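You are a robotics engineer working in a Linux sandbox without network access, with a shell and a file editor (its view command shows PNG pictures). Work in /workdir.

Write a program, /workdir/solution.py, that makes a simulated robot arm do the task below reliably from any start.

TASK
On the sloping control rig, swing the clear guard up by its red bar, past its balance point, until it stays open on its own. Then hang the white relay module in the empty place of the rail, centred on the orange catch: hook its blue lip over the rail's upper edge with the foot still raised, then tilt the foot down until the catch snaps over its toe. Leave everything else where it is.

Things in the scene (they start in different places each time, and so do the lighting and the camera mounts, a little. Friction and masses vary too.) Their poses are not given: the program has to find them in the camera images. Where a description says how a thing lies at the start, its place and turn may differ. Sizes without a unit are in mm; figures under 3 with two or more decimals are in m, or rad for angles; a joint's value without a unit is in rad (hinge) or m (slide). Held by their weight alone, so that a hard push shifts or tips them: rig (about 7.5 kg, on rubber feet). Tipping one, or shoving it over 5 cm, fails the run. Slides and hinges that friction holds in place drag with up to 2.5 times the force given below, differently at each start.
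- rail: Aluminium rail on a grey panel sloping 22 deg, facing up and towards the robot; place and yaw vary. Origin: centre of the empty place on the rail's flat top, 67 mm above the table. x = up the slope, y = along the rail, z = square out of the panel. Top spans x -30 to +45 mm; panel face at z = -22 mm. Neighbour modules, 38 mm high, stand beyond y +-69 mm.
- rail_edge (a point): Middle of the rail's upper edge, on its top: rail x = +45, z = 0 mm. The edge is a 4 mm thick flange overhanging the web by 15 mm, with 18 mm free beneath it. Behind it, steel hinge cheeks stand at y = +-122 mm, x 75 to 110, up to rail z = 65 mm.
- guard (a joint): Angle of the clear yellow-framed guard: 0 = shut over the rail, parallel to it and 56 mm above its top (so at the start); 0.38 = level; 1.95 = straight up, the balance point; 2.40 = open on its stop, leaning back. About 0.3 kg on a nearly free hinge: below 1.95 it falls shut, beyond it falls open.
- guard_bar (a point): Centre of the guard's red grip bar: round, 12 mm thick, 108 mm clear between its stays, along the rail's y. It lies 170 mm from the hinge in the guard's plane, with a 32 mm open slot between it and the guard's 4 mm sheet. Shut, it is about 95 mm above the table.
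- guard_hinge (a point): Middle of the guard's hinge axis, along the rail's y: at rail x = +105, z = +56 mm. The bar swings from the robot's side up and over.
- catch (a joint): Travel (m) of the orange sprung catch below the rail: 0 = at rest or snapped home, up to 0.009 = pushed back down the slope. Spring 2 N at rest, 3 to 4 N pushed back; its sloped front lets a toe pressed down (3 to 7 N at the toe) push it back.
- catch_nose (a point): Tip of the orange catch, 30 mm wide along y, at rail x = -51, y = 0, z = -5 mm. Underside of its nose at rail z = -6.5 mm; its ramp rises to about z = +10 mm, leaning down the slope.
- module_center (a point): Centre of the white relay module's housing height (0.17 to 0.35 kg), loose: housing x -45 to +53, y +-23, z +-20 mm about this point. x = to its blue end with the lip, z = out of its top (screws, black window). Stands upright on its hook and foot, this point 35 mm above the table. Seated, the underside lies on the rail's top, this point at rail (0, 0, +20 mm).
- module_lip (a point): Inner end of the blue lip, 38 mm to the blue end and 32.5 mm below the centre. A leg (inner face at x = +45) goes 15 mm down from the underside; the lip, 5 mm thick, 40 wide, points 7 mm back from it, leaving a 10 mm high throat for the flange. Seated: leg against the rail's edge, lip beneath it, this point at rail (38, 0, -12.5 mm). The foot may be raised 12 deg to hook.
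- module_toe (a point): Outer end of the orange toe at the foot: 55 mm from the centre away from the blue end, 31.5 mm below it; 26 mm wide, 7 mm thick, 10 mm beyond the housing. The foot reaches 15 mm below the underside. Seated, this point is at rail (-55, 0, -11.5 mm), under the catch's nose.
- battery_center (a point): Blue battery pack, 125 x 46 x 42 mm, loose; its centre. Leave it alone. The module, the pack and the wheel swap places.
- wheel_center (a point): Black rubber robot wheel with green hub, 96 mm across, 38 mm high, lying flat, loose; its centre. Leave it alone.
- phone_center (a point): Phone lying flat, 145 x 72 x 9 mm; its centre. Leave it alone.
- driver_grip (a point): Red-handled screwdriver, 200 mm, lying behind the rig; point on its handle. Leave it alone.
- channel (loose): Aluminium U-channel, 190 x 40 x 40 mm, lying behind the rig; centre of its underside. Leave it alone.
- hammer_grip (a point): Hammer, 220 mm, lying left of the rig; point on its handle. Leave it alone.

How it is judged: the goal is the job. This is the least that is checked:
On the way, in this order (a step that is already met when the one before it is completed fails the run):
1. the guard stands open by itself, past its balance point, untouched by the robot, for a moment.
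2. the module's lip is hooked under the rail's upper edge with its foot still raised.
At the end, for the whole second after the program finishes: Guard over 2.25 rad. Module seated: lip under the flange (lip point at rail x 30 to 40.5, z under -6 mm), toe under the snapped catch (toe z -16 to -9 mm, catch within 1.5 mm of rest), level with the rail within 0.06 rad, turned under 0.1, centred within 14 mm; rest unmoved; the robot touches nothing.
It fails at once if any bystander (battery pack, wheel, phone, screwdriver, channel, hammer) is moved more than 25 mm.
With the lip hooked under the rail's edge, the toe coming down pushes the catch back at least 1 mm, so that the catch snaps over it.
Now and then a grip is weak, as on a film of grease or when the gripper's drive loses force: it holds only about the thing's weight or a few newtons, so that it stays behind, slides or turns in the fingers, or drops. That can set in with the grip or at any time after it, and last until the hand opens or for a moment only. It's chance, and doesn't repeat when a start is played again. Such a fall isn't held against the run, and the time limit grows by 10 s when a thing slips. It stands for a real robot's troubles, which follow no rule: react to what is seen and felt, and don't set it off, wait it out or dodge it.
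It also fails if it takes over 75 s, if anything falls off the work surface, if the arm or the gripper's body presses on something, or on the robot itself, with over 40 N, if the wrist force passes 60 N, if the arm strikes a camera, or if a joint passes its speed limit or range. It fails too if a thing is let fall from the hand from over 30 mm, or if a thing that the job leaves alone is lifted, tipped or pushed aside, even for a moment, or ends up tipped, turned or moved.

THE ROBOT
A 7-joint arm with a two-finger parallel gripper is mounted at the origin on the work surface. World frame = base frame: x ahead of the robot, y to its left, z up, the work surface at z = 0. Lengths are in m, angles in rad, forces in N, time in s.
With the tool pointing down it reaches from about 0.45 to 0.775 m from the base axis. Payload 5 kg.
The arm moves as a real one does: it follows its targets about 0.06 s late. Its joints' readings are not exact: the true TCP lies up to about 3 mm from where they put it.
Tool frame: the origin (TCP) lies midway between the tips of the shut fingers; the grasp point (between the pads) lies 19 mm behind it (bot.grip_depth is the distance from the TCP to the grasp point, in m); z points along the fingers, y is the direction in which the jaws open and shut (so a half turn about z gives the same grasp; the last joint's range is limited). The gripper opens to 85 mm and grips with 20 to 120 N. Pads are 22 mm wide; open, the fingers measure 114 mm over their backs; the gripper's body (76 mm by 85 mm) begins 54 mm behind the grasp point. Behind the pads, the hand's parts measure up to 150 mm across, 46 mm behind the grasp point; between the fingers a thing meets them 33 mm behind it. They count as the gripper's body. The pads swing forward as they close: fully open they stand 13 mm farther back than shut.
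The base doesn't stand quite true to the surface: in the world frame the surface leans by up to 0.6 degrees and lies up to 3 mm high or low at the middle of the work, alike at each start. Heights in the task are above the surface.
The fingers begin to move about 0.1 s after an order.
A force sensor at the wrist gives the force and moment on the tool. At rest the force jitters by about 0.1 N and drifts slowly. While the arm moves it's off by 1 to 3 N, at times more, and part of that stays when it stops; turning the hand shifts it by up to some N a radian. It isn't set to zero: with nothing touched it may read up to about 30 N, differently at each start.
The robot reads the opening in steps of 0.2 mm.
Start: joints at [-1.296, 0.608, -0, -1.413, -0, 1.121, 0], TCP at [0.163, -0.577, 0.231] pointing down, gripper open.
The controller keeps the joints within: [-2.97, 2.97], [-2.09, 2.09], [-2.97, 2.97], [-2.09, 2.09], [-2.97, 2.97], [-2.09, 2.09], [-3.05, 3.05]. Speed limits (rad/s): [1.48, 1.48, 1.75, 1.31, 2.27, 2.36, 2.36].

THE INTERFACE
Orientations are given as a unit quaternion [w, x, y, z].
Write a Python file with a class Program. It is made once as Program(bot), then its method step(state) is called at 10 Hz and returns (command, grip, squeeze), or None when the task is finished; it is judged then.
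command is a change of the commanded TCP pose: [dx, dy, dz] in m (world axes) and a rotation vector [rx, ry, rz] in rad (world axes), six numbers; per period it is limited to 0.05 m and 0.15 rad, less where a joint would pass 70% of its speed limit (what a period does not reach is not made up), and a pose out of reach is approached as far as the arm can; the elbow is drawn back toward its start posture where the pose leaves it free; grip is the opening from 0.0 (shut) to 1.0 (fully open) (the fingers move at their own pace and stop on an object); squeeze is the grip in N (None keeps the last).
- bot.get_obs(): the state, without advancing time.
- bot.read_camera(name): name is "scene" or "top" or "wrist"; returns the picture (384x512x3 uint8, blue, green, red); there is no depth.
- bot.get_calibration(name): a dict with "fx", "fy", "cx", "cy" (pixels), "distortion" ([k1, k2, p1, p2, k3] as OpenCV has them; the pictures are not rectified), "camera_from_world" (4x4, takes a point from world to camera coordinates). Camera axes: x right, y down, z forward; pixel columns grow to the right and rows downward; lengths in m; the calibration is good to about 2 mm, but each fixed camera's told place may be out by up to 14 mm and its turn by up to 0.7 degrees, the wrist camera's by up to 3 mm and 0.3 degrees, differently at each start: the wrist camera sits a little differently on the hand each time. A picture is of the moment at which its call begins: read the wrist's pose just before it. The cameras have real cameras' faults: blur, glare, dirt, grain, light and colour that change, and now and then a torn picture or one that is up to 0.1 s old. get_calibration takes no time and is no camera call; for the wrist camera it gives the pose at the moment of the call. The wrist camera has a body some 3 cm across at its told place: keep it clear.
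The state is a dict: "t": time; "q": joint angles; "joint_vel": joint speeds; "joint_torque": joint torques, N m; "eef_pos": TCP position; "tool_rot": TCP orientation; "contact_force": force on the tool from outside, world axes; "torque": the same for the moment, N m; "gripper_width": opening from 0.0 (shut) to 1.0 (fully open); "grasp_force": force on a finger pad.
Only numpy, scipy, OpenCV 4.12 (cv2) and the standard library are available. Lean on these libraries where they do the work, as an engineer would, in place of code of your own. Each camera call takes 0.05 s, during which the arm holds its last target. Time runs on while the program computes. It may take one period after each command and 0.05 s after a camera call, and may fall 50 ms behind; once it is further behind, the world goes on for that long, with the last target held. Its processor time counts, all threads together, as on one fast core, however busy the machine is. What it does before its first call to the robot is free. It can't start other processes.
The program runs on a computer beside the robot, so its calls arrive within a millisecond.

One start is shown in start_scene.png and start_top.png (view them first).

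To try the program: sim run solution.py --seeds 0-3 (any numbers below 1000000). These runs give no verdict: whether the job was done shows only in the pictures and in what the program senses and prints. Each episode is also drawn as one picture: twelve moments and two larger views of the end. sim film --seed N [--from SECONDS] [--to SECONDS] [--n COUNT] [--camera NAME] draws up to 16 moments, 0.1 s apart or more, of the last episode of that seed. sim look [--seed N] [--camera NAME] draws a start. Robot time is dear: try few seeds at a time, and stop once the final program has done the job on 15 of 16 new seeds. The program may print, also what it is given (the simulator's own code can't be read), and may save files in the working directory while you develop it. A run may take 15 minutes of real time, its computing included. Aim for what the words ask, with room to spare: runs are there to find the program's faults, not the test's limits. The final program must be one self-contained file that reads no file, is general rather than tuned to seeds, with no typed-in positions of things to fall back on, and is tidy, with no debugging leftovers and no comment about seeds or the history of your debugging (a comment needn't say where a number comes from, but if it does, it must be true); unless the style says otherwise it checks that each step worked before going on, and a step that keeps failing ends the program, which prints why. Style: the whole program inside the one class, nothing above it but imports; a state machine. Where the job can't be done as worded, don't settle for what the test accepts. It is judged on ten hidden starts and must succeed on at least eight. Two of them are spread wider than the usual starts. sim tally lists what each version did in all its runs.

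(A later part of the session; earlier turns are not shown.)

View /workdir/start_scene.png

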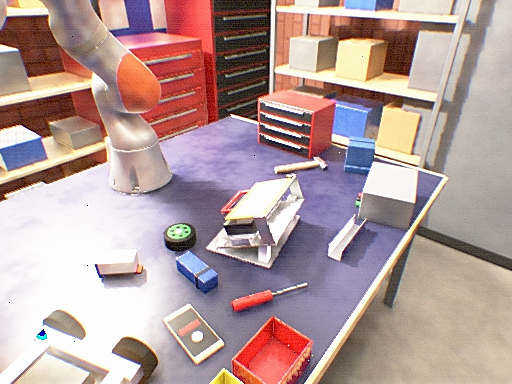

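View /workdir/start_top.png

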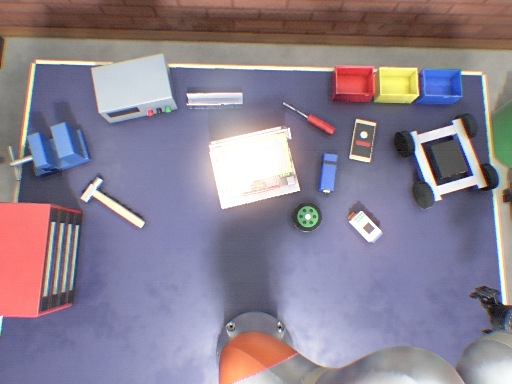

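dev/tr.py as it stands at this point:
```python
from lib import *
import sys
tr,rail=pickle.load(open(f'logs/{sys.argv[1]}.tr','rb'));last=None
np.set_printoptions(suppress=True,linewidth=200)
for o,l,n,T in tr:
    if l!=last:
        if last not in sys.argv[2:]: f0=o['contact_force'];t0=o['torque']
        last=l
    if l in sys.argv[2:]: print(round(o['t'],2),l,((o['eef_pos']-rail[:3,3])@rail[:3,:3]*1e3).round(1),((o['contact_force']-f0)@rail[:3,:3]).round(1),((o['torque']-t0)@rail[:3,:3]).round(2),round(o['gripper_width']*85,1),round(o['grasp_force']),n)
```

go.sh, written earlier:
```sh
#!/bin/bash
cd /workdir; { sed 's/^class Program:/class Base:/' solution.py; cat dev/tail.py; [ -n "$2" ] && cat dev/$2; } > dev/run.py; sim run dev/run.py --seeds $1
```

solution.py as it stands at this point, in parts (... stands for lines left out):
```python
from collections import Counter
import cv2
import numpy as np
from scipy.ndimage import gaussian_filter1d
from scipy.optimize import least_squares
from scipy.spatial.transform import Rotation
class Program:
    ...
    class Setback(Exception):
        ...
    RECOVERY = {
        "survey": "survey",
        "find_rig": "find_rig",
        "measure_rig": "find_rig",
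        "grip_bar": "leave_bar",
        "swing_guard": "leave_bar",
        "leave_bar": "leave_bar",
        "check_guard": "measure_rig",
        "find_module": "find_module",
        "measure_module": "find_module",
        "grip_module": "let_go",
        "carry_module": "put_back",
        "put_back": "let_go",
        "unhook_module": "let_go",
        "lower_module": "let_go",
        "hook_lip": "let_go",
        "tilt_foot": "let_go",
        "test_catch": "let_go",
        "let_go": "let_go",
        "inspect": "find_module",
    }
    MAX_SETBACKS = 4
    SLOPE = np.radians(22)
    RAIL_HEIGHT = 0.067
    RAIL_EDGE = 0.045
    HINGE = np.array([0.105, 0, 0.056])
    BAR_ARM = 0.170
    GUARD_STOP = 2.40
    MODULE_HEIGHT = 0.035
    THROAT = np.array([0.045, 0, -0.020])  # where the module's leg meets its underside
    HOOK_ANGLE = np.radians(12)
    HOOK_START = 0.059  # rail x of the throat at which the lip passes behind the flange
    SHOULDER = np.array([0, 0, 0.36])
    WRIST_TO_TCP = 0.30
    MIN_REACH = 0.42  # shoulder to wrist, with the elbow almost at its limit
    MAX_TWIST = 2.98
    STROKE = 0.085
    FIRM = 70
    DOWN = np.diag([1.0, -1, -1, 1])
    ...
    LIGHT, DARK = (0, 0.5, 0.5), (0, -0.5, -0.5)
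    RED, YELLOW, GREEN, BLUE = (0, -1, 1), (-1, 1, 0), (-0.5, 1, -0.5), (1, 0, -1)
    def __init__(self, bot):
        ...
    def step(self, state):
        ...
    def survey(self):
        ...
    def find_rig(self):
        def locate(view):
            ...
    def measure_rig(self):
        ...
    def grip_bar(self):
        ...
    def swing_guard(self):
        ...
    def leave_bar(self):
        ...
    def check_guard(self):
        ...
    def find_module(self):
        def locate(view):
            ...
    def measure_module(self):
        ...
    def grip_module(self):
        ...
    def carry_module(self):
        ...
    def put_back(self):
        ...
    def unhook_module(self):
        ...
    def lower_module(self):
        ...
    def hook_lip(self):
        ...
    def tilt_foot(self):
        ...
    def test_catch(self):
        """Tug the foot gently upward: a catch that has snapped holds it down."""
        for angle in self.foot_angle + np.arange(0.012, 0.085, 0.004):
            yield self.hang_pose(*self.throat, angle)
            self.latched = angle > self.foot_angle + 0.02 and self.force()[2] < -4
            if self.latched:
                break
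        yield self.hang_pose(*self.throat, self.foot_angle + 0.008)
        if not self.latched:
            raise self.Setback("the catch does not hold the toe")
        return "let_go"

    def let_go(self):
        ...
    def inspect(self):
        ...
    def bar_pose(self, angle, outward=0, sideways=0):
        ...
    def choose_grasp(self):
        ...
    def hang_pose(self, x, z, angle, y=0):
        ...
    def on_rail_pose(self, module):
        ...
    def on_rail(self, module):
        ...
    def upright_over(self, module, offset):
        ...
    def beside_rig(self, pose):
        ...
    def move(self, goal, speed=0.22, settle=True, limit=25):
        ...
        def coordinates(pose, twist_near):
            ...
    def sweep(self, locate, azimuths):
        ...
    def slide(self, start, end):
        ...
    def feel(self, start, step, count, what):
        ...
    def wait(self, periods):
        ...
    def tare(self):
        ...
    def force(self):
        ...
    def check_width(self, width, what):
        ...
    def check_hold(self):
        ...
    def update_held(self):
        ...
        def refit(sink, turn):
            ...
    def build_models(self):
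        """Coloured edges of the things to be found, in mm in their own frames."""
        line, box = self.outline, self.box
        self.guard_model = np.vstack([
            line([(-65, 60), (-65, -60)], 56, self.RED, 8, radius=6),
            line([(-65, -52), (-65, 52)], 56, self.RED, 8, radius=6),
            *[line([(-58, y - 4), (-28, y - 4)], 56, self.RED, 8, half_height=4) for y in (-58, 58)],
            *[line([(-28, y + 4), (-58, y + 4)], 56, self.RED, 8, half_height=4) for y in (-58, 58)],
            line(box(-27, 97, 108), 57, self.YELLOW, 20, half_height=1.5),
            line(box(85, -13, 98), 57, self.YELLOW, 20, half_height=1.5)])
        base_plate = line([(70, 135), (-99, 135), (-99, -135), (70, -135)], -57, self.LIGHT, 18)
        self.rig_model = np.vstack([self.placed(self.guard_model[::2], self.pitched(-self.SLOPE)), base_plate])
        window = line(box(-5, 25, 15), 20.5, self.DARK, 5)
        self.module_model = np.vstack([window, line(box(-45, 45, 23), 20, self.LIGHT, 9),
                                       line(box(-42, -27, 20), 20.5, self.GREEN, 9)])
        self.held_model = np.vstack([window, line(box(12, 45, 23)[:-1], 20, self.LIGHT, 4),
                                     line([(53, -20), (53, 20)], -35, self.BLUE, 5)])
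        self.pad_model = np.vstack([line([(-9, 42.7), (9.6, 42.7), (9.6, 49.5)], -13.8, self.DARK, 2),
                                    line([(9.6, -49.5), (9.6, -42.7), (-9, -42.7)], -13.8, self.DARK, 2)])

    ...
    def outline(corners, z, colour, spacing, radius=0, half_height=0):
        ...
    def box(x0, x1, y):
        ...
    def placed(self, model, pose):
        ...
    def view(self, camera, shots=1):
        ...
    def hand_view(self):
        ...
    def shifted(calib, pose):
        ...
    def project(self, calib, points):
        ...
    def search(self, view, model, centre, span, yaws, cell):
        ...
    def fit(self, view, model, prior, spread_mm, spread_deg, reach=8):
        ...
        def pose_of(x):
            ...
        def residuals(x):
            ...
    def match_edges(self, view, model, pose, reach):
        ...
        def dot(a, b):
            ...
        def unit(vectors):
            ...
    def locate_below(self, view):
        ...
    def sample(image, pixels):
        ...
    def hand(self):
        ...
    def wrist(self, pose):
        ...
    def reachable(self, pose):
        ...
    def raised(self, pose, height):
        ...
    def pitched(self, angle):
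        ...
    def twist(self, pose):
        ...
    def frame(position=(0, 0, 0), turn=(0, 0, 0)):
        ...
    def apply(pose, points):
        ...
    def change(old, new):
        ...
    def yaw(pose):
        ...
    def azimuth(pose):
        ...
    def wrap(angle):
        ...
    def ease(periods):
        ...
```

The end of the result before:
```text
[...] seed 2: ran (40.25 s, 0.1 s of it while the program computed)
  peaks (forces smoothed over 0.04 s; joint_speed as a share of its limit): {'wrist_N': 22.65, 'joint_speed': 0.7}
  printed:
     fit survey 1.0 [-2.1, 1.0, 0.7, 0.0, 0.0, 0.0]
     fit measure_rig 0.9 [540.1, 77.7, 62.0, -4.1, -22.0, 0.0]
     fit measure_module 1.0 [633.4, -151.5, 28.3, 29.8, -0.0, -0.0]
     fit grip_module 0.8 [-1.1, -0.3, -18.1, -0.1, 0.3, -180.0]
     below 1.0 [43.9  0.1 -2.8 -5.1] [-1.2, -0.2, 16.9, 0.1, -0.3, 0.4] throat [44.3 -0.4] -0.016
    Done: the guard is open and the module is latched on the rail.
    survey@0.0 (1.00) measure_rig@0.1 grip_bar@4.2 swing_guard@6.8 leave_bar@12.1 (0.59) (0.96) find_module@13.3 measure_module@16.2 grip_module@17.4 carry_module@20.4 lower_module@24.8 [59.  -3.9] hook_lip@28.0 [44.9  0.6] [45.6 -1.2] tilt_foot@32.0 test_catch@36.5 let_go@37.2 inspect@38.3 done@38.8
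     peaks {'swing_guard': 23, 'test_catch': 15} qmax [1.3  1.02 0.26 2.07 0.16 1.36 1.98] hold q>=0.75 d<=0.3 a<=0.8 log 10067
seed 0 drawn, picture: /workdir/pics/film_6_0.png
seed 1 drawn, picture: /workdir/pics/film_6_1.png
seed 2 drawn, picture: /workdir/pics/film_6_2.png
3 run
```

```bash
cd /workdir/dev; python3 tr.py 10065 grip_bar swing_guard | tail -58; python3 tr.py 10065 hook_lip tilt_foot test_catch let_go | tail -62; cd ..; sim tally
```

View /workdir/pics/film_6_2.png

```text
6.2 grip_bar [-68.4  -0.   38.3] [ 0.4 -0.  -0.4] [-0.01  0.32  0.06] 27.9 0 0
6.3 grip_bar [-68.3   0.   38.3] [ 0.3 -0.2 -0.4] [-0.01  0.33  0.07] 27.9 0 0
6.4 grip_bar [-68.3   0.   38.3] [ 0.4 -0.2 -0.4] [-0.    0.33  0.07] 27.9 0 0
6.5 grip_bar [-68.3   0.   38.3] [ 0.5  0.1 -0.4] [-0.01  0.32  0.08] 18.2 0 0
6.6 grip_bar [-68.4   0.   38.3] [-0.2 -0.   0.1] [0.01 0.46 0.06] 14.0 0 0
6.7 grip_bar [-69.2  -0.   38.4] [-7.6  1.   8.6] [0.18 2.25 0.03] 11.3 14 0
6.8 swing_guard [-69.2  -0.   38.4] [-7.5  1.1  9.4] [0.18 2.3  0.03] 11.1 21 0
6.9 swing_guard [-69.3  -0.   38.4] [-4.  -0.2  9.4] [-0.03  1.55  0.08] 11.1 21 0
7.0 swing_guard [-69.4   0.   38.4] [-1.1 -0.4  8.4] [-0.15  0.96  0.08] 11.1 21 0
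7.1 swing_guard [-69.4   0.   38.4] [-0.  -0.6  8. ] [-0.16  0.74  0.09] 11.1 21 0
7.2 swing_guard [-69.4  -0.   38.6] [ 0.5 -0.2 -2. ] [-0.07  0.27  0.08] 11.1 20 0
7.3 swing_guard [-69.5  -0.   39.6] [ 0.5 -0.4 -2.4] [-0.04  0.33  0.06] 11.1 20 0
7.4 swing_guard [-69.4   0.   41.6] [ 0.5 -0.2 -2.2] [0.01 0.4  0.06] 11.1 20 0
7.5 swing_guard [-69.4   0.   44.6] [ 0.4  0.3 -2.9] [0.11 0.48 0.03] 11.1 20 0
7.6 swing_guard [-69.2   0.   48.5] [-0.4  0.6 -3.7] [0.13 0.64 0.04] 11.1 20 0
7.7 swing_guard [-68.8   0.1  53.1] [-0.9  0.7 -3.2] [0.12 0.63 0.05] 11.1 20 0
7.8 swing_guard [-68.2   0.1  58.6] [-0.1  1.2 -3.3] [0.19 0.59 0.03] 11.1 20 0
7.9 swing_guard [-67.3   0.2  64.9] [-0.4  2.  -2.8] [0.31 0.63 0.01] 11.1 20 0
8.0 swing_guard [-66.    0.3  71.8] [-1.2  0.9 -2.6] [0.27 0.67 0.03] 11.1 20 0
8.1 swing_guard [-64.3   0.3  79.2] [ 0.5  0.8 -3. ] [0.15 0.54 0.06] 11.1 20 0
8.2 swing_guard [-62.1   0.3  87.2] [-1.4  1.  -2.5] [0.21 0.77 0.05] 11.1 19 0
8.3 swing_guard [-59.3   0.4  95.7] [-1.   1.7 -3.1] [0.43 0.93 0.  ] 11.1 19 0
8.4 swing_guard [-56.    0.5 104.5] [-2.7  1.2 -1.5] [0.34 1.13 0.02] 11.1 20 0
8.5 swing_guard [-52.    0.5 113.5] [-3.7  2.3 -1.7] [0.46 1.41 0.01] 11.1 20 0
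8.6 swing_guard [-47.2   0.6 122.8] [-4.1  0.7 -1.7] [0.32 1.53 0.04] 11.1 20 0
8.7 swing_guard [-41.8   0.7 132.1] [-5.4  1.1  0.3] [0.4  1.79 0.04] 11.1 20 0
8.8 swing_guard [-35.5   0.7 141.5] [-6.2  2.3  0.5] [0.45 2.01 0.01] 11.1 20 0
8.9 swing_guard [-28.5   0.7 150.7] [-7.4  0.9  1.8] [0.39 2.24 0.03] 11.1 20 0
9.0 swing_guard [-20.7   0.8 159.6] [-8.5  0.4  4.7] [0.28 2.53 0.04] 11.1 20 0
9.1 swing_guard [-12.1   0.9 168.2] [-9.4  1.2  5.5] [0.34 2.66 0.04] 11.1 20 0
9.2 swing_guard [ -2.8   0.9 176.4] [-9.6  0.7  7.5] [0.33 2.92 0.06] 11.1 20 0
9.3 swing_guard [  7.3   1.  184.1] [-11.7   0.9  10.9] [0.32 3.32 0.06] 11.1 20 0
9.4 swing_guard [ 18.    1.  191.1] [-12.5   0.8  15.6] [0.29 3.51 0.07] 11.1 20 0
9.5 swing_guard [ 29.4   1.1 197.4] [-11.6   1.2  17.7] [0.26 3.5  0.08] 11.1 20 0
9.6 swing_guard [ 41.5   1.1 202.9] [-5.7 -0.4 11.6] [0.13 2.5  0.09] 11.0 20 0
9.7 swing_guard [ 53.9   1.1 207.3] [-6.3  0.3  9. ] [0.12 2.18 0.11] 11.0 20 0
9.8 swing_guard [ 66.5   1.1 210.6] [-2.4  0.4  3.2] [0.06 1.35 0.11] 11.0 20 0
9.9 swing_guard [ 79.1   1.2 212.9] [-4.9  0.2  8. ] [0.03 1.7  0.11] 11.0 20 0
10.0 swing_guard [ 91.8   1.1 214.3] [-2.8  0.4  1. ] [-0.02  1.28  0.11] 11.0 20 0
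10.1 swing_guard [104.3   1.1 214.8] [-2.2 -0.4  4.9] [-0.07  1.36  0.13] 11.0 20 0
10.2 swing_guard [116.6   1.1 214.4] [-1.9 -0.2  3.7] [-0.1   1.21  0.13] 11.0 20 0
10.3 swing_guard [128.5   1.1 213.1] [-0.3 -1.   3.4] [-0.09  1.13  0.14] 11.0 20 0
10.4 swing_guard [140.    1.1 211.3] [-1.  -0.2  2.1] [-0.1   1.03  0.14] 11.0 20 0
10.5 swing_guard [150.9   1.1 208.7] [ 0.1 -1.1  3.5] [-0.15  1.06  0.15] 11.0 20 0
10.6 swing_guard [161.2   1.  205.6] [-0.1 -1.5  4.3] [-0.18  0.9   0.15] 11.0 20 0
10.7 swing_guard [171.    1.  202.1] [ 1.6 -1.2  3.2] [-0.15  0.98  0.15] 11.0 20 0
10.8 swing_guard [180.    0.9 198.3] [-2.1 -1.9  1.9] [-0.13  1.07  0.15] 11.0 20 0
10.9 swing_guard [188.3   0.9 194.2] [-1.4 -1.2  1.8] [-0.13  1.09  0.15] 11.0 20 0
11.0 swing_guard [195.8   0.8 190. ] [-0.4 -0.9  0.6] [-0.12  1.05  0.15] 11.0 19 0
11.1 swing_guard [202.6   0.8 185.9] [-1.  -1.9  1.4] [-0.16  1.05  0.15] 11.0 20 0
11.2 swing_guard [208.5   0.7 181.7] [-1.6 -0.4  0.9] [-0.11  1.09  0.15] 11.0 19 0
11.3 swing_guard [213.7   0.7 177.9] [-0.3 -1.5  1.6] [-0.16  0.99  0.13] 11.0 19 0
11.4 swing_guard [218.1   0.6 174.3] [-1.4 -1.2  0.2] [-0.15  1.18  0.16] 11.0 19 0
11.5 swing_guard [221.8   0.6 171.1] [-0.2 -0.9 -0.1] [-0.12  0.97  0.15] 11.0 19 0
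11.6 swing_guard [224.7   0.6 168.5] [-1.5 -0.8  0.2] [-0.12  1.19  0.14] 11.0 19 0
11.7 swing_guard [226.9   0.6 166.4] [ 0.9 -1.1  0.1] [-0.13  0.82  0.14] 11.0 20 0
11.8 swing_guard [228.4   0.5 165. ] [-1.  -0.5 -0.5] [-0.08  1.21  0.15] 11.0 19 0
11.9 swing_guard [229.    0.6 164.2] [-0.9 -0.2 -0.8] [0.04 1.21 0.14] 11.0 19 0
31.7 hook_lip [ 6.2 -0.1 11.2] [  2.2   0.9 -23.2] [ 0.25 -1.25 -0.04] 45.0 74 0
31.85 hook_lip [ 5.6 -0.  11.3] [  2.2   1.2 -23. ] [ 0.24 -1.26 -0.04] 45.0 74 0
31.95 hook_lip [ 5.1 -0.1 11.4] [  1.9   0.8 -23.1] [ 0.25 -1.25 -0.02] 45.0 74 0
32.05 hook_lip [ 4.4 -0.1 11.5] [  2.2   0.9 -23. ] [ 0.26 -1.25 -0.03] 45.0 74 0
32.15 hook_lip [ 3.8 -0.1 11.6] [  2.3   0.8 -23. ] [ 0.24 -1.26 -0.04] 45.0 74 0
32.3 hook_lip [ 3.2 -0.  11.7] [  2.4   0.8 -23.3] [ 0.26 -1.25 -0.03] 45.0 74 0
32.4 hook_lip [ 2.6 -0.1 11.8] [  2.    1.2 -23.1] [ 0.26 -1.25 -0.04] 45.0 74 0
32.5 hook_lip [ 2.  -0.1 11.9] [  1.9   1.3 -23.2] [ 0.25 -1.24 -0.02] 45.0 74 0
32.6 hook_lip [ 1.6 -0.1 12. ] [  4.2   0.5 -24.4] [ 0.24 -1.79 -0.01] 45.0 74 0
32.75 hook_lip [ 1.4 -0.1 12.1] [  8.1   0.3 -25.9] [ 0.2  -2.58  0.02] 45.0 74 0
32.9 hook_lip [ 1.7 -0.  12.2] [  2.5   0.7 -23. ] [ 0.27 -1.4  -0.02] 45.0 74 0
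33.0 hook_lip [ 2.  -0.1 12.1] [  2.    0.5 -22.7] [ 0.24 -1.24 -0.02] 45.0 74 0
33.1 hook_lip [ 2.  -0.1 12.1] [  1.9   0.7 -22.5] [ 0.25 -1.24 -0.03] 45.0 74 0
33.2 hook_lip [ 2.  -0.1 11.9] [  2.    0.6 -22.8] [ 0.26 -1.25 -0.02] 45.0 74 0
33.3 hook_lip [ 1.9 -0.1 11.5] [  2.    0.8 -23.1] [ 0.25 -1.25 -0.04] 45.0 74 0
33.4 hook_lip [ 2.  -0.1 11.1] [  1.9   0.9 -19.2] [ 0.22 -1.2  -0.03] 45.0 74 0
33.5 tilt_foot [ 2.1 -0.  10.8] [  1.5   0.8 -11.5] [ 0.17 -1.07 -0.03] 45.0 75 0.197
33.65 tilt_foot [ 2.1 -0.1 10.9] [  3.2   1.  -22.4] [ 0.25 -1.35 -0.02] 45.0 74 0.185
33.8 tilt_foot [ 1.7 -0.1 10.8] [  2.8   0.7 -23.1] [ 0.25 -1.22 -0.03] 45.0 74 0.173
33.95 tilt_foot [ 1.4 -0.1 10.2] [  2.3   0.5 -22.7] [ 0.25 -1.21 -0.02] 45.0 74 0.161
34.1 tilt_foot [ 1.3 -0.1  9.7] [  2.6   0.7 -22.6] [ 0.25 -1.23 -0.02] 45.0 74 0.149
34.25 tilt_foot [ 1.3 -0.1  9.2] [  4.    0.4 -21.1] [ 0.24 -1.4  -0.01] 45.0 74 0.137
34.4 tilt_foot [ 1.1 -0.   8.7] [  4.4   0.6 -21.4] [ 0.24 -1.41  0.01] 45.0 74 0.125
34.55 tilt_foot [ 1.  -0.   8.2] [  4.3   0.7 -20.3] [ 0.25 -1.42 -0.01] 45.0 74 0.113
34.7 tilt_foot [ 0.8 -0.   7.7] [  4.7   0.9 -20.4] [ 0.26 -1.43  0.01] 45.0 74 0.101
34.85 tilt_foot [ 0.7 -0.   7.1] [  4.8   1.2 -20.6] [ 0.24 -1.44  0.01] 45.0 74 0.089
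35.0 tilt_foot [ 0.5 -0.   6.6] [  4.7   0.8 -20.9] [ 0.27 -1.44  0.02] 45.0 74 0.077
35.15 tilt_foot [ 0.4 -0.   6.1] [  5.1   0.5 -23.4] [ 0.25 -1.62  0.02] 45.0 74 0.065
35.3 tilt_foot [ 0.2 -0.   5.5] [  4.4   0.7 -21.7] [ 0.25 -1.56  0.02] 45.0 74 0.053
35.45 tilt_foot [ 0.1 -0.   5. ] [  4.5   0.5 -22. ] [ 0.23 -1.54  0.02] 45.0 74 0.041
35.6 tilt_foot [-0.  -0.   4.5] [  4.5   0.5 -21.4] [ 0.24 -1.5   0.03] 45.0 74 0.029
35.75 tilt_foot [-0.1 -0.   4. ] [  4.4   0.8 -21.1] [ 0.22 -1.48  0.03] 45.0 74 0.026
35.9 tilt_foot [-0.2 -0.   3.7] [  4.6   0.5 -19.8] [ 0.23 -1.54  0.04] 45.0 74 0.023
36.05 tilt_foot [-0.2 -0.   3.5] [  4.9   0.6 -19.8] [ 0.23 -1.54  0.03] 45.0 74 0.02
36.2 tilt_foot [-0.3 -0.   3.4] [  4.7   0.5 -30. ] [ 0.26 -1.88  0.03] 45.0 73 0.017
36.35 tilt_foot [-0.3 -0.   3.2] [  4.5   0.5 -24. ] [ 0.23 -1.78  0.03] 45.0 73 0.014
36.5 tilt_foot [-0.3 -0.   3.1] [  4.9   0.8 -21.3] [ 0.19 -1.66  0.02] 45.0 74 0.011
36.65 tilt_foot [-0.4 -0.   3. ] [  4.6   0.6 -20. ] [ 0.17 -1.57  0.04] 45.0 74 0.008
36.8 tilt_foot [-0.4 -0.   2.9] [  4.7   0.7 -19.4] [ 0.17 -1.58  0.04] 45.0 74 0.005
36.95 tilt_foot [-0.4 -0.   2.7] [  3.5   1.2 -22.4] [ 0.2  -1.41  0.04] 45.0 74 0.002
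37.1 tilt_foot [-0.6 -0.   2.6] [  3.5   0.5 -18. ] [ 0.15 -1.3   0.04] 45.0 74 -0.001
37.25 tilt_foot [-0.6 -0.   2.5] [  3.2   0.5 -17.7] [ 0.14 -1.31  0.03] 45.0 74 -0.004
37.4 tilt_foot [-0.6 -0.   2.3] [  3.4   0.5 -17.3] [ 0.12 -1.3   0.05] 45.0 74 -0.007
37.55 tilt_foot [-0.6 -0.   2.2] [  3.5   0.2 -17. ] [ 0.09 -1.32  0.05] 45.0 74 -0.01
37.7 tilt_foot [-0.6 -0.   2.1] [  3.2   0.1 -15.3] [ 0.04 -1.32  0.06] 45.0 74 -0.013
37.85 test_catch [-0.6 -0.1  2. ] [ 3.2  0.  -7.7] [-0.14 -1.12  0.05] 45.0 75 -0.013
38.0 test_catch [-0.7 -0.1  2.2] [  3.4   0.6 -17.7] [ 0.08 -1.33  0.05] 45.0 74 -0.013
38.1 test_catch [-0.7 -0.   2.5] [  2.9   0.7 -17.7] [ 0.19 -1.18  0.03] 45.0 74 -0.013
38.2 test_catch [-0.7 -0.   2.7] [  3.3   0.5 -19.2] [ 0.18 -1.28  0.05] 45.0 74 -0.013
38.3 test_catch [-0.7 -0.   2.8] [  3.2   1.  -26.2] [ 0.23 -1.53  0.07] 45.0 74 -0.013
38.4 test_catch [-0.8 -0.   2.9] [  3.    0.8 -31.5] [ 0.29 -1.79  0.06] 45.0 73 -0.013
38.5 let_go [-0.7 -0.1  2.5] [  1.4   0.9 -14.2] [ 0.15 -0.95  0.01] 45.0 75 -0.013
38.6 let_go [-0.8 -0.   2.2] [  3.2   0.6 -17. ] [ 0.05 -1.41  0.04] 45.0 75 -0.013
38.7 let_go [-0.9 -0.   2.2] [  2.8   1.  -21.3] [ 0.26 -0.99  0.03] 58.2 0 -0.013
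38.8 let_go [-0.9 -0.   2.2] [  2.9   1.1 -21.2] [ 0.24 -1.    0.03] 60.0 0 -0.013
38.9 let_go [-0.9 -0.   2.2] [  2.9   1.  -21.2] [ 0.28 -1.01  0.03] 60.0 0 -0.013
39.0 let_go [-0.4 -0.1  3.5] [  2.6   1.1 -21. ] [ 0.28 -0.99  0.05] 60.0 0 -0.013
39.1 let_go [ 1.5 -0.1  8.2] [  2.3   1.8 -21.2] [ 0.29 -0.99  0.04] 60.0 0 -0.013
39.2 let_go [ 4.7 -0.  16.2] [  1.6   1.1 -21.9] [ 0.25 -1.    0.02] 60.0 0 -0.013
39.3 let_go [ 8.6 -0.  25.7] [  2.5   0.7 -21.4] [ 0.26 -0.99  0.05] 60.0 0 -0.013
39.4 let_go [12.5 -0.  35.2] [  3.1   0.1 -20.8] [ 0.25 -1.02  0.03] 60.0 0 -0.013
39.5 let_go [15.7  0.  43. ] [  2.    1.  -21.1] [ 0.24 -1.01  0.04] 60.0 0 -0.013
version 1, dev/probe0.py: 1 runs, on seeds 0; peak wrist force 0 N, highest fall 0 mm, largest shift of a thing to be left alone 0 mm
version 2, dev/probe1.py: 1 runs, on seeds 0; peak wrist force 5 N, highest fall 0 mm, largest shift of a thing to be left alone 0 mm
version 3, dev/proto.py: 1 runs, on seeds 13; peak wrist force 42 N, highest fall 0 mm, largest shift of a thing to be left alone 0 mm
version 4, dev/run.py: 3 runs, on seeds 0-2; peak wrist force 24 N, highest fall 0 mm, largest shift of a thing to be left alone 0 mm
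The program as it stands hasn't run.
```

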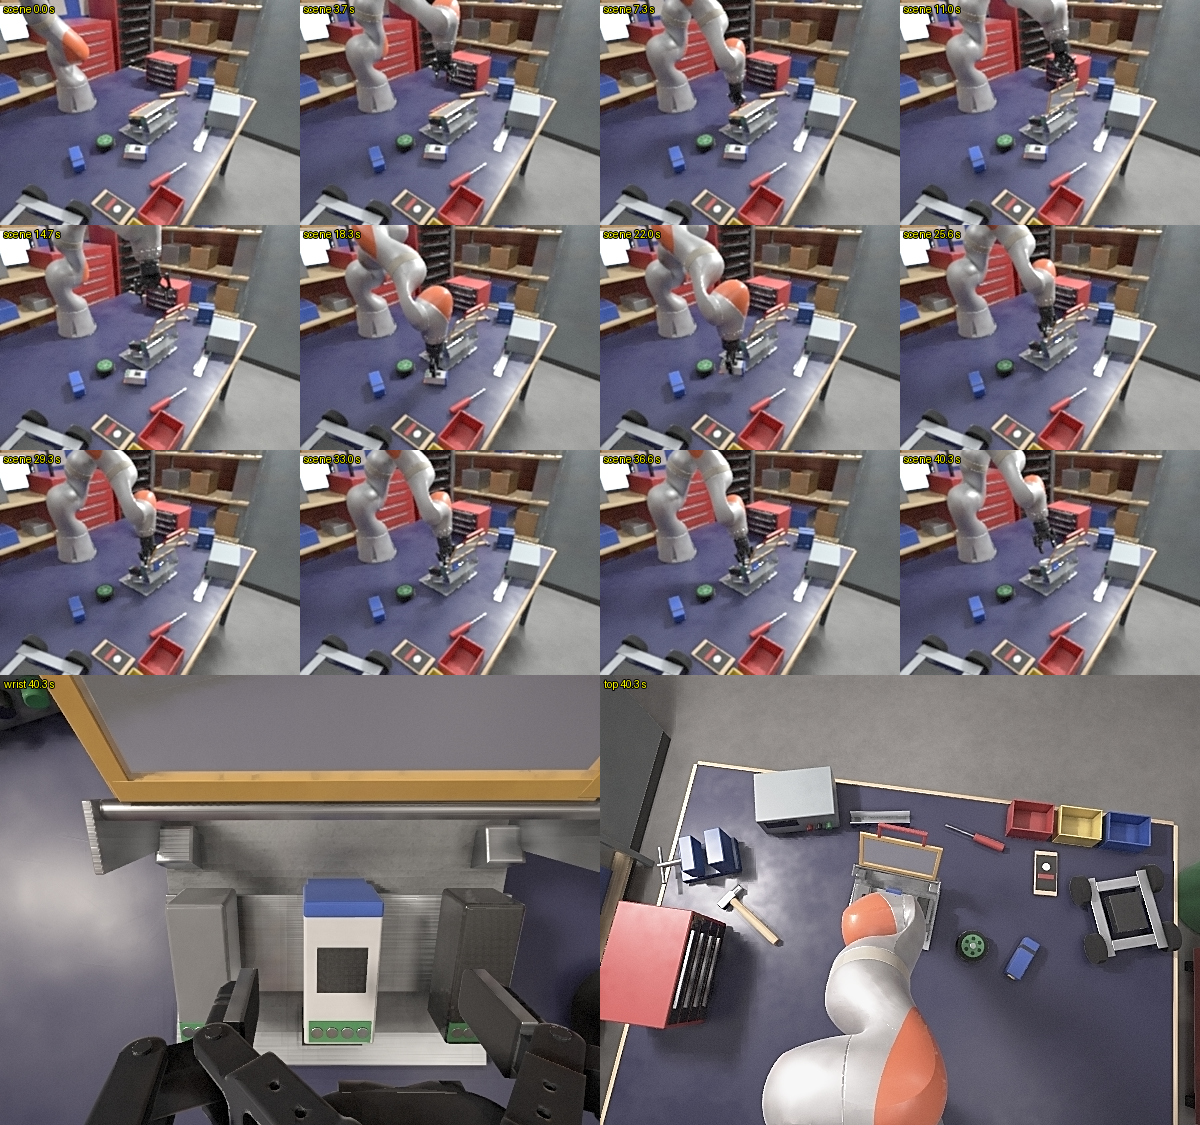

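```bash
cd /workdir; python3 - <<'E'
s=open('solution.py').read()
s=s.replace("box(-5, 25, 15)","box(-4.8, 24.6, 14.7)").replace("box(-45, 45, 23)","box(-44.3, 44.4, 22.6)").replace("box(-42, -27, 20)","box(-41.4, -26.6, 19.6)").replace("box(12, 45, 23)","box(12, 44.4, 22.6)")
s=s.replace("self.force()[2] < -4","self.force()[2] < -7")
open('solution.py','w').write(s)
E
dev/go.sh 11,14,18,22,39,45
```

```text
seed 11: ran (44.83 s, 0.43 s of it while the program computed)
  peaks (forces smoothed over 0.04 s; joint_speed as a share of its limit): {'wrist_N': 24.65, 'joint_speed': 0.64}
  printed:
     fit survey 0.88 [-1.6, 0.9, 0.2, 0.0, 0.0, 0.0]
     fit measure_rig 0.96 [545.2, 148.4, 60.8, -5.7, -22.0, -0.1]
     fit measure_module 1.0 [365.0, -326.9, 31.6, -135.0, -0.0, -0.0]
     fit grip_module 0.83 [-0.3, 0.2, -16.1, -0.0, 0.0, -180.0]
    35.2 s, hook_lip: the module has slipped in the fingers
     below 0.85 [46.6 -1.5  0.3 -1.6] [1.6, -1.4, 20.2, -0.1, -0.1, -0.2] throat [59.  -3.3] 0
     fit grip_module 0.71 [-0.9, -0.1, -16.3, -0.0, 0.0, -180.0]
     below 0.92 [ 47.2  -0.3   1.1 -14. ] [1.9, -0.4, 20.5, 0.2, -0.8, -0.1] throat [45.6  0.7] -0.014
    Done: the guard is open and the module is latched on the rail.
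    survey@0.0 (0.14) find_rig@0.1 (0.71) measure_rig@3.8 grip_bar@6.1 swing_guard@8.8 leave_bar@13.9 (0.79) (0.54) find_module@15.2 (0.64) (0.80) measure_module@21.1 grip_module@22.2 carry_module@25.1 lower_module@30.5 [59.  -3.3] hook_lip@33.6 let_go@35.2 inspect@36.4 grip_module@36.9 unhook_module@40.2 tilt_foot@40.5 test_catch@41.0 let_go@41.8 inspect@42.9 done@43.4
     peaks {'swing_guard': 26, 'hook_lip': 11, 'test_catch': 12} qmax [1.3  0.77 0.45 2.04 0.38 1.36 2.21] hold q>=0.68 d<=2.1 a<=0.8 log 22145
seed 14: ran (46.5 s, 0.55 s of it while the program computed)
  peaks (forces smoothed over 0.04 s; joint_speed as a share of its limit): {'wrist_N': 22.0, 'joint_speed': 0.51}
  printed:
     fit survey 0.92 [-1.1, 1.3, 0.1, 0.0, 0.0, 0.0]
     fit measure_rig 0.96 [549.6, 74.1, 62.1, 18.0, -22.0, -0.0]
     fit measure_module 0.86 [561.6, -173.9, 32.3, -101.6, -0.0, -0.0]
     fit grip_module 0.8 [-0.6, -0.5, -15.7, -0.1, 0.1, -180.0]
    19.8 s, carry_module: the module has slipped in the fingers
     below 1.0 [ -99.6 -278.7  -14.1 -187.5] [-71.4, -239.6, -3.9, -117.8, -10.7, -19.4] throat False 0
     fit measure_module 0.86 [562.4, -173.8, 32.1, -101.6, -0.0, -0.0]
     fit grip_module 0.8 [-0.3, -0.5, -16.2, -0.1, 0.1, -180.0]
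     below 1.0 [ 45.9  -0.4   2.4 -16.9] [0.5, -0.6, 21.6, 0.2, -1.0, -0.2] throat [44.3  1.1] 0.005
    Done: the guard is open and the module is latched on the rail.
    survey@0.0 (0.97) measure_rig@0.1 grip_bar@4.2 swing_guard@7.0 leave_bar@12.2 (0.63) (0.62) find_module@13.3 measure_module@15.0 grip_module@16.2 carry_module@19.2 put_back@19.8 let_go@21.9 inspect@23.1 measure_module@23.6 grip_module@24.2 carry_module@27.2 lower_module@32.4 [59. -2.] hook_lip@35.3 [44.8  2.5] [45.5  0.3] tilt_foot@39.5 test_catch@42.9 let_go@43.5 inspect@44.5 done@45.0
     peaks {'grip_bar': 11, 'swing_guard': 22, 'hook_lip': 12, 'test_catch': 10} qmax [1.3  0.9  0.44 2.07 0.26 1.3  1.57] hold q>=0.22 d<=22.3 a<=44.5 log 22146
seed 18: ran (42.15 s, 0.25 s of it while the program computed)
  peaks (forces smoothed over 0.04 s; joint_speed as a share of its limit): {'wrist_N': 22.42, 'joint_speed': 0.67}
  printed:
     fit survey 0.71 [-1.4, 0.3, -2.0, 0.0, 0.0, 0.0]
     fit measure_rig 0.93 [527.8, 162.6, 61.4, -4.3, -22.0, 0.1]
     fit measure_module 1.0 [548.1, -366.3, 32.3, 142.9, -0.0, 0.0]
     fit grip_module 0.8 [-0.1, 0.1, -15.6, -4.6, -0.0, -180.0]
    32.9 s, lower_module: the module has slipped in the fingers
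     below 0.88 [41.4  0.2 -5.5 38.9] [-2.8, 0.3, 16.2, -0.7, 2.2, 1.3] throat False 0
     fit grip_module 0.66 [3.2, -0.0, -20.6, -0.0, 2.1, 180.0]
     below 0.82 [44.2 -1.5 -2.7 23.2] [-0.3, -0.8, 18.4, -1.1, 1.3, 0.5] throat [45.5  0.7] -0.007
    Done: the guard is open and the module is latched on the rail.
    survey@0.0 (0.41) find_rig@0.1 (0.71) measure_rig@3.7 grip_bar@6.0 swing_guard@8.8 leave_bar@14.0 (0.70) (0.92) find_module@15.2 measure_module@19.9 grip_module@21.1 carry_module@24.1 lower_module@29.7 let_go@32.9 inspect@34.1 grip_module@34.6 unhook_module@37.7 tilt_foot@38.0 test_catch@38.4 let_go@39.0 inspect@40.0 done@40.5
     peaks {'swing_guard': 22, 'grip_module': 12, 'let_go': 18, 'test_catch': 10} qmax [1.3  1.03 0.39 2.05 0.33 1.45 2.89] hold q>=0.64 d<=2.1 a<=0.6 log 22147
seed 22: ran (39.09 s, 0.09 s of it while the program computed)
  peaks (forces smoothed over 0.04 s; joint_speed as a share of its limit): {'wrist_N': 20.51, 'joint_speed': 0.61}
  printed:
     fit survey 1.0 [-0.7, 1.0, 1.0, 0.0, 0.0, 0.0]
     fit measure_rig 0.93 [606.8, -53.5, 62.2, 12.2, -22.0, 0.6]
     fit measure_module 1.0 [563.6, -329.7, 32.7, 88.9, -0.0, -0.0]
     fit grip_module 0.8 [-0.7, -0.5, -15.6, -0.0, -0.0, 180.0]
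     below 1.0 [45.3 -0.5  0.9 -9.7] [0.1, -0.3, 20.4, 0.1, -0.6, -0.8] throat [44.7  1.3] 0.002
    Done: the guard is open and the module is latched on the rail.
    survey@0.0 (1.00) measure_rig@0.1 grip_bar@3.7 swing_guard@6.3 leave_bar@11.6 (0.75) (0.99) find_module@12.8 measure_module@16.4 grip_module@17.6 carry_module@20.6 lower_module@25.1 [58.9 -2.1] hook_lip@28.0 [45.2  2.2] [45.9  0.5] tilt_foot@31.9 test_catch@35.5 let_go@36.0 inspect@37.1 done@37.6
     peaks {'swing_guard': 18, 'test_catch': 15} qmax [1.3  1.01 0.34 1.93 0.28 1.42 2.07] hold q>=0.80 d<=0.3 a<=0.4 log 22149
seed 39: ran (43.15 s, 0.2 s of it while the program computed)
  peaks (forces smoothed over 0.04 s; joint_speed as a share of its limit): {'wrist_N': 21.44, 'joint_speed': 0.63}
  printed:
     fit survey 0.96 [1.6, 1.9, 0.1, 0.0, 0.0, 0.0]
     fit measure_rig 0.96 [566.7, 170.2, 61.0, 2.3, -22.0, -0.1]
     fit measure_module 1.0 [584.3, -296.9, 32.7, 88.0, -0.0, -0.0]
     fit grip_module 0.73 [-0.3, -0.4, -15.7, -0.0, -0.0, 180.0]
    33.4 s, hook_lip: the module has slipped in the fingers
     below 0.92 [45.9  0.2  2.  -7.4] [0.7, 0.2, 21.7, 0.3, -0.4, -0.9] throat [58.8 -2.2] 0
     fit grip_module 0.73 [-1.6, -0.6, -15.4, -0.1, -0.0, -180.0]
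     below 1.0 [43.3 -1.6 -1.6 12. ] [-1.4, -1.0, 18.9, -0.4, 0.7, -0.8] throat [44.2  1.5] -0.022
    Done: the guard is open and the module is latched on the rail.
    survey@0.0 (1.00) measure_rig@0.1 grip_bar@4.6 swing_guard@7.2 leave_bar@12.4 (0.67) (0.45) find_module@13.8 (0.98) measure_module@18.4 grip_module@19.4 carry_module@22.5 lower_module@27.1 [58.8 -2.2] hook_lip@29.9 let_go@33.4 inspect@34.5 grip_module@35.0 unhook_module@38.4 tilt_foot@38.6 test_catch@39.4 let_go@40.1 inspect@41.2 done@41.7
     peaks {'swing_guard': 22, 'test_catch': 17} qmax [1.3  1.02 0.29 2.02 0.26 1.41 2.11] hold q>=0.71 d<=2.4 a<=2.4 log 30847
seed 45: ran (41.0 s, 0.2 s of it while the program computed)
  peaks (forces smoothed over 0.04 s; joint_speed as a share of its limit): {'wrist_N': 22.23, 'joint_speed': 0.69}
  printed:
     fit survey 0.75 [-0.7, -0.6, -0.1, 0.0, 0.0, 0.0]
     fit measure_rig 0.93 [625.2, 111.4, 61.2, 16.8, -22.0, -0.3]
     fit measure_module 1.0 [498.5, -245.0, 32.0, 77.2, -0.0, -0.0]
     fit grip_module 0.8 [-0.8, 0.4, -15.2, -0.0, -0.0, -180.0]
     below 0.97 [45.  -0.9 -3.   9.8] [0.2, -0.7, 17.5, -0.4, 0.6, 0.5] throat [45.7 -0.3] -0.01
    Done: the guard is open and the module is latched on the rail.
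    survey@0.0 (0.68) measure_rig@0.1 grip_bar@4.4 swing_guard@7.2 leave_bar@12.3 (0.72) (0.54) find_module@13.7 (0.96) measure_module@18.1 grip_module@19.2 carry_module@22.2 lower_module@26.4 [58.9 -3.8] hook_lip@29.6 [46.4  0.4] [47.  -1.1] tilt_foot@33.1 test_catch@37.3 let_go@38.0 inspect@39.0 done@39.5
     peaks {'swing_guard': 22, 'hook_lip': 17, 'test_catch': 10} qmax [1.3  0.86 0.25 1.89 0.23 1.34 1.86] hold q>=0.66 d<=0.6 a<=0.2 log 31466
seed 11 drawn, picture: /workdir/pics/film_12_11.png
seed 14 drawn, picture: /workdir/pics/film_12_14.png
seed 18 drawn, picture: /workdir/pics/film_12_18.png
seed 22 drawn, picture: /workdir/pics/film_12_22.png
seed 39 drawn, picture: /workdir/pics/film_12_39.png
seed 45 drawn, picture: /workdir/pics/film_12_45.png
6 run
```

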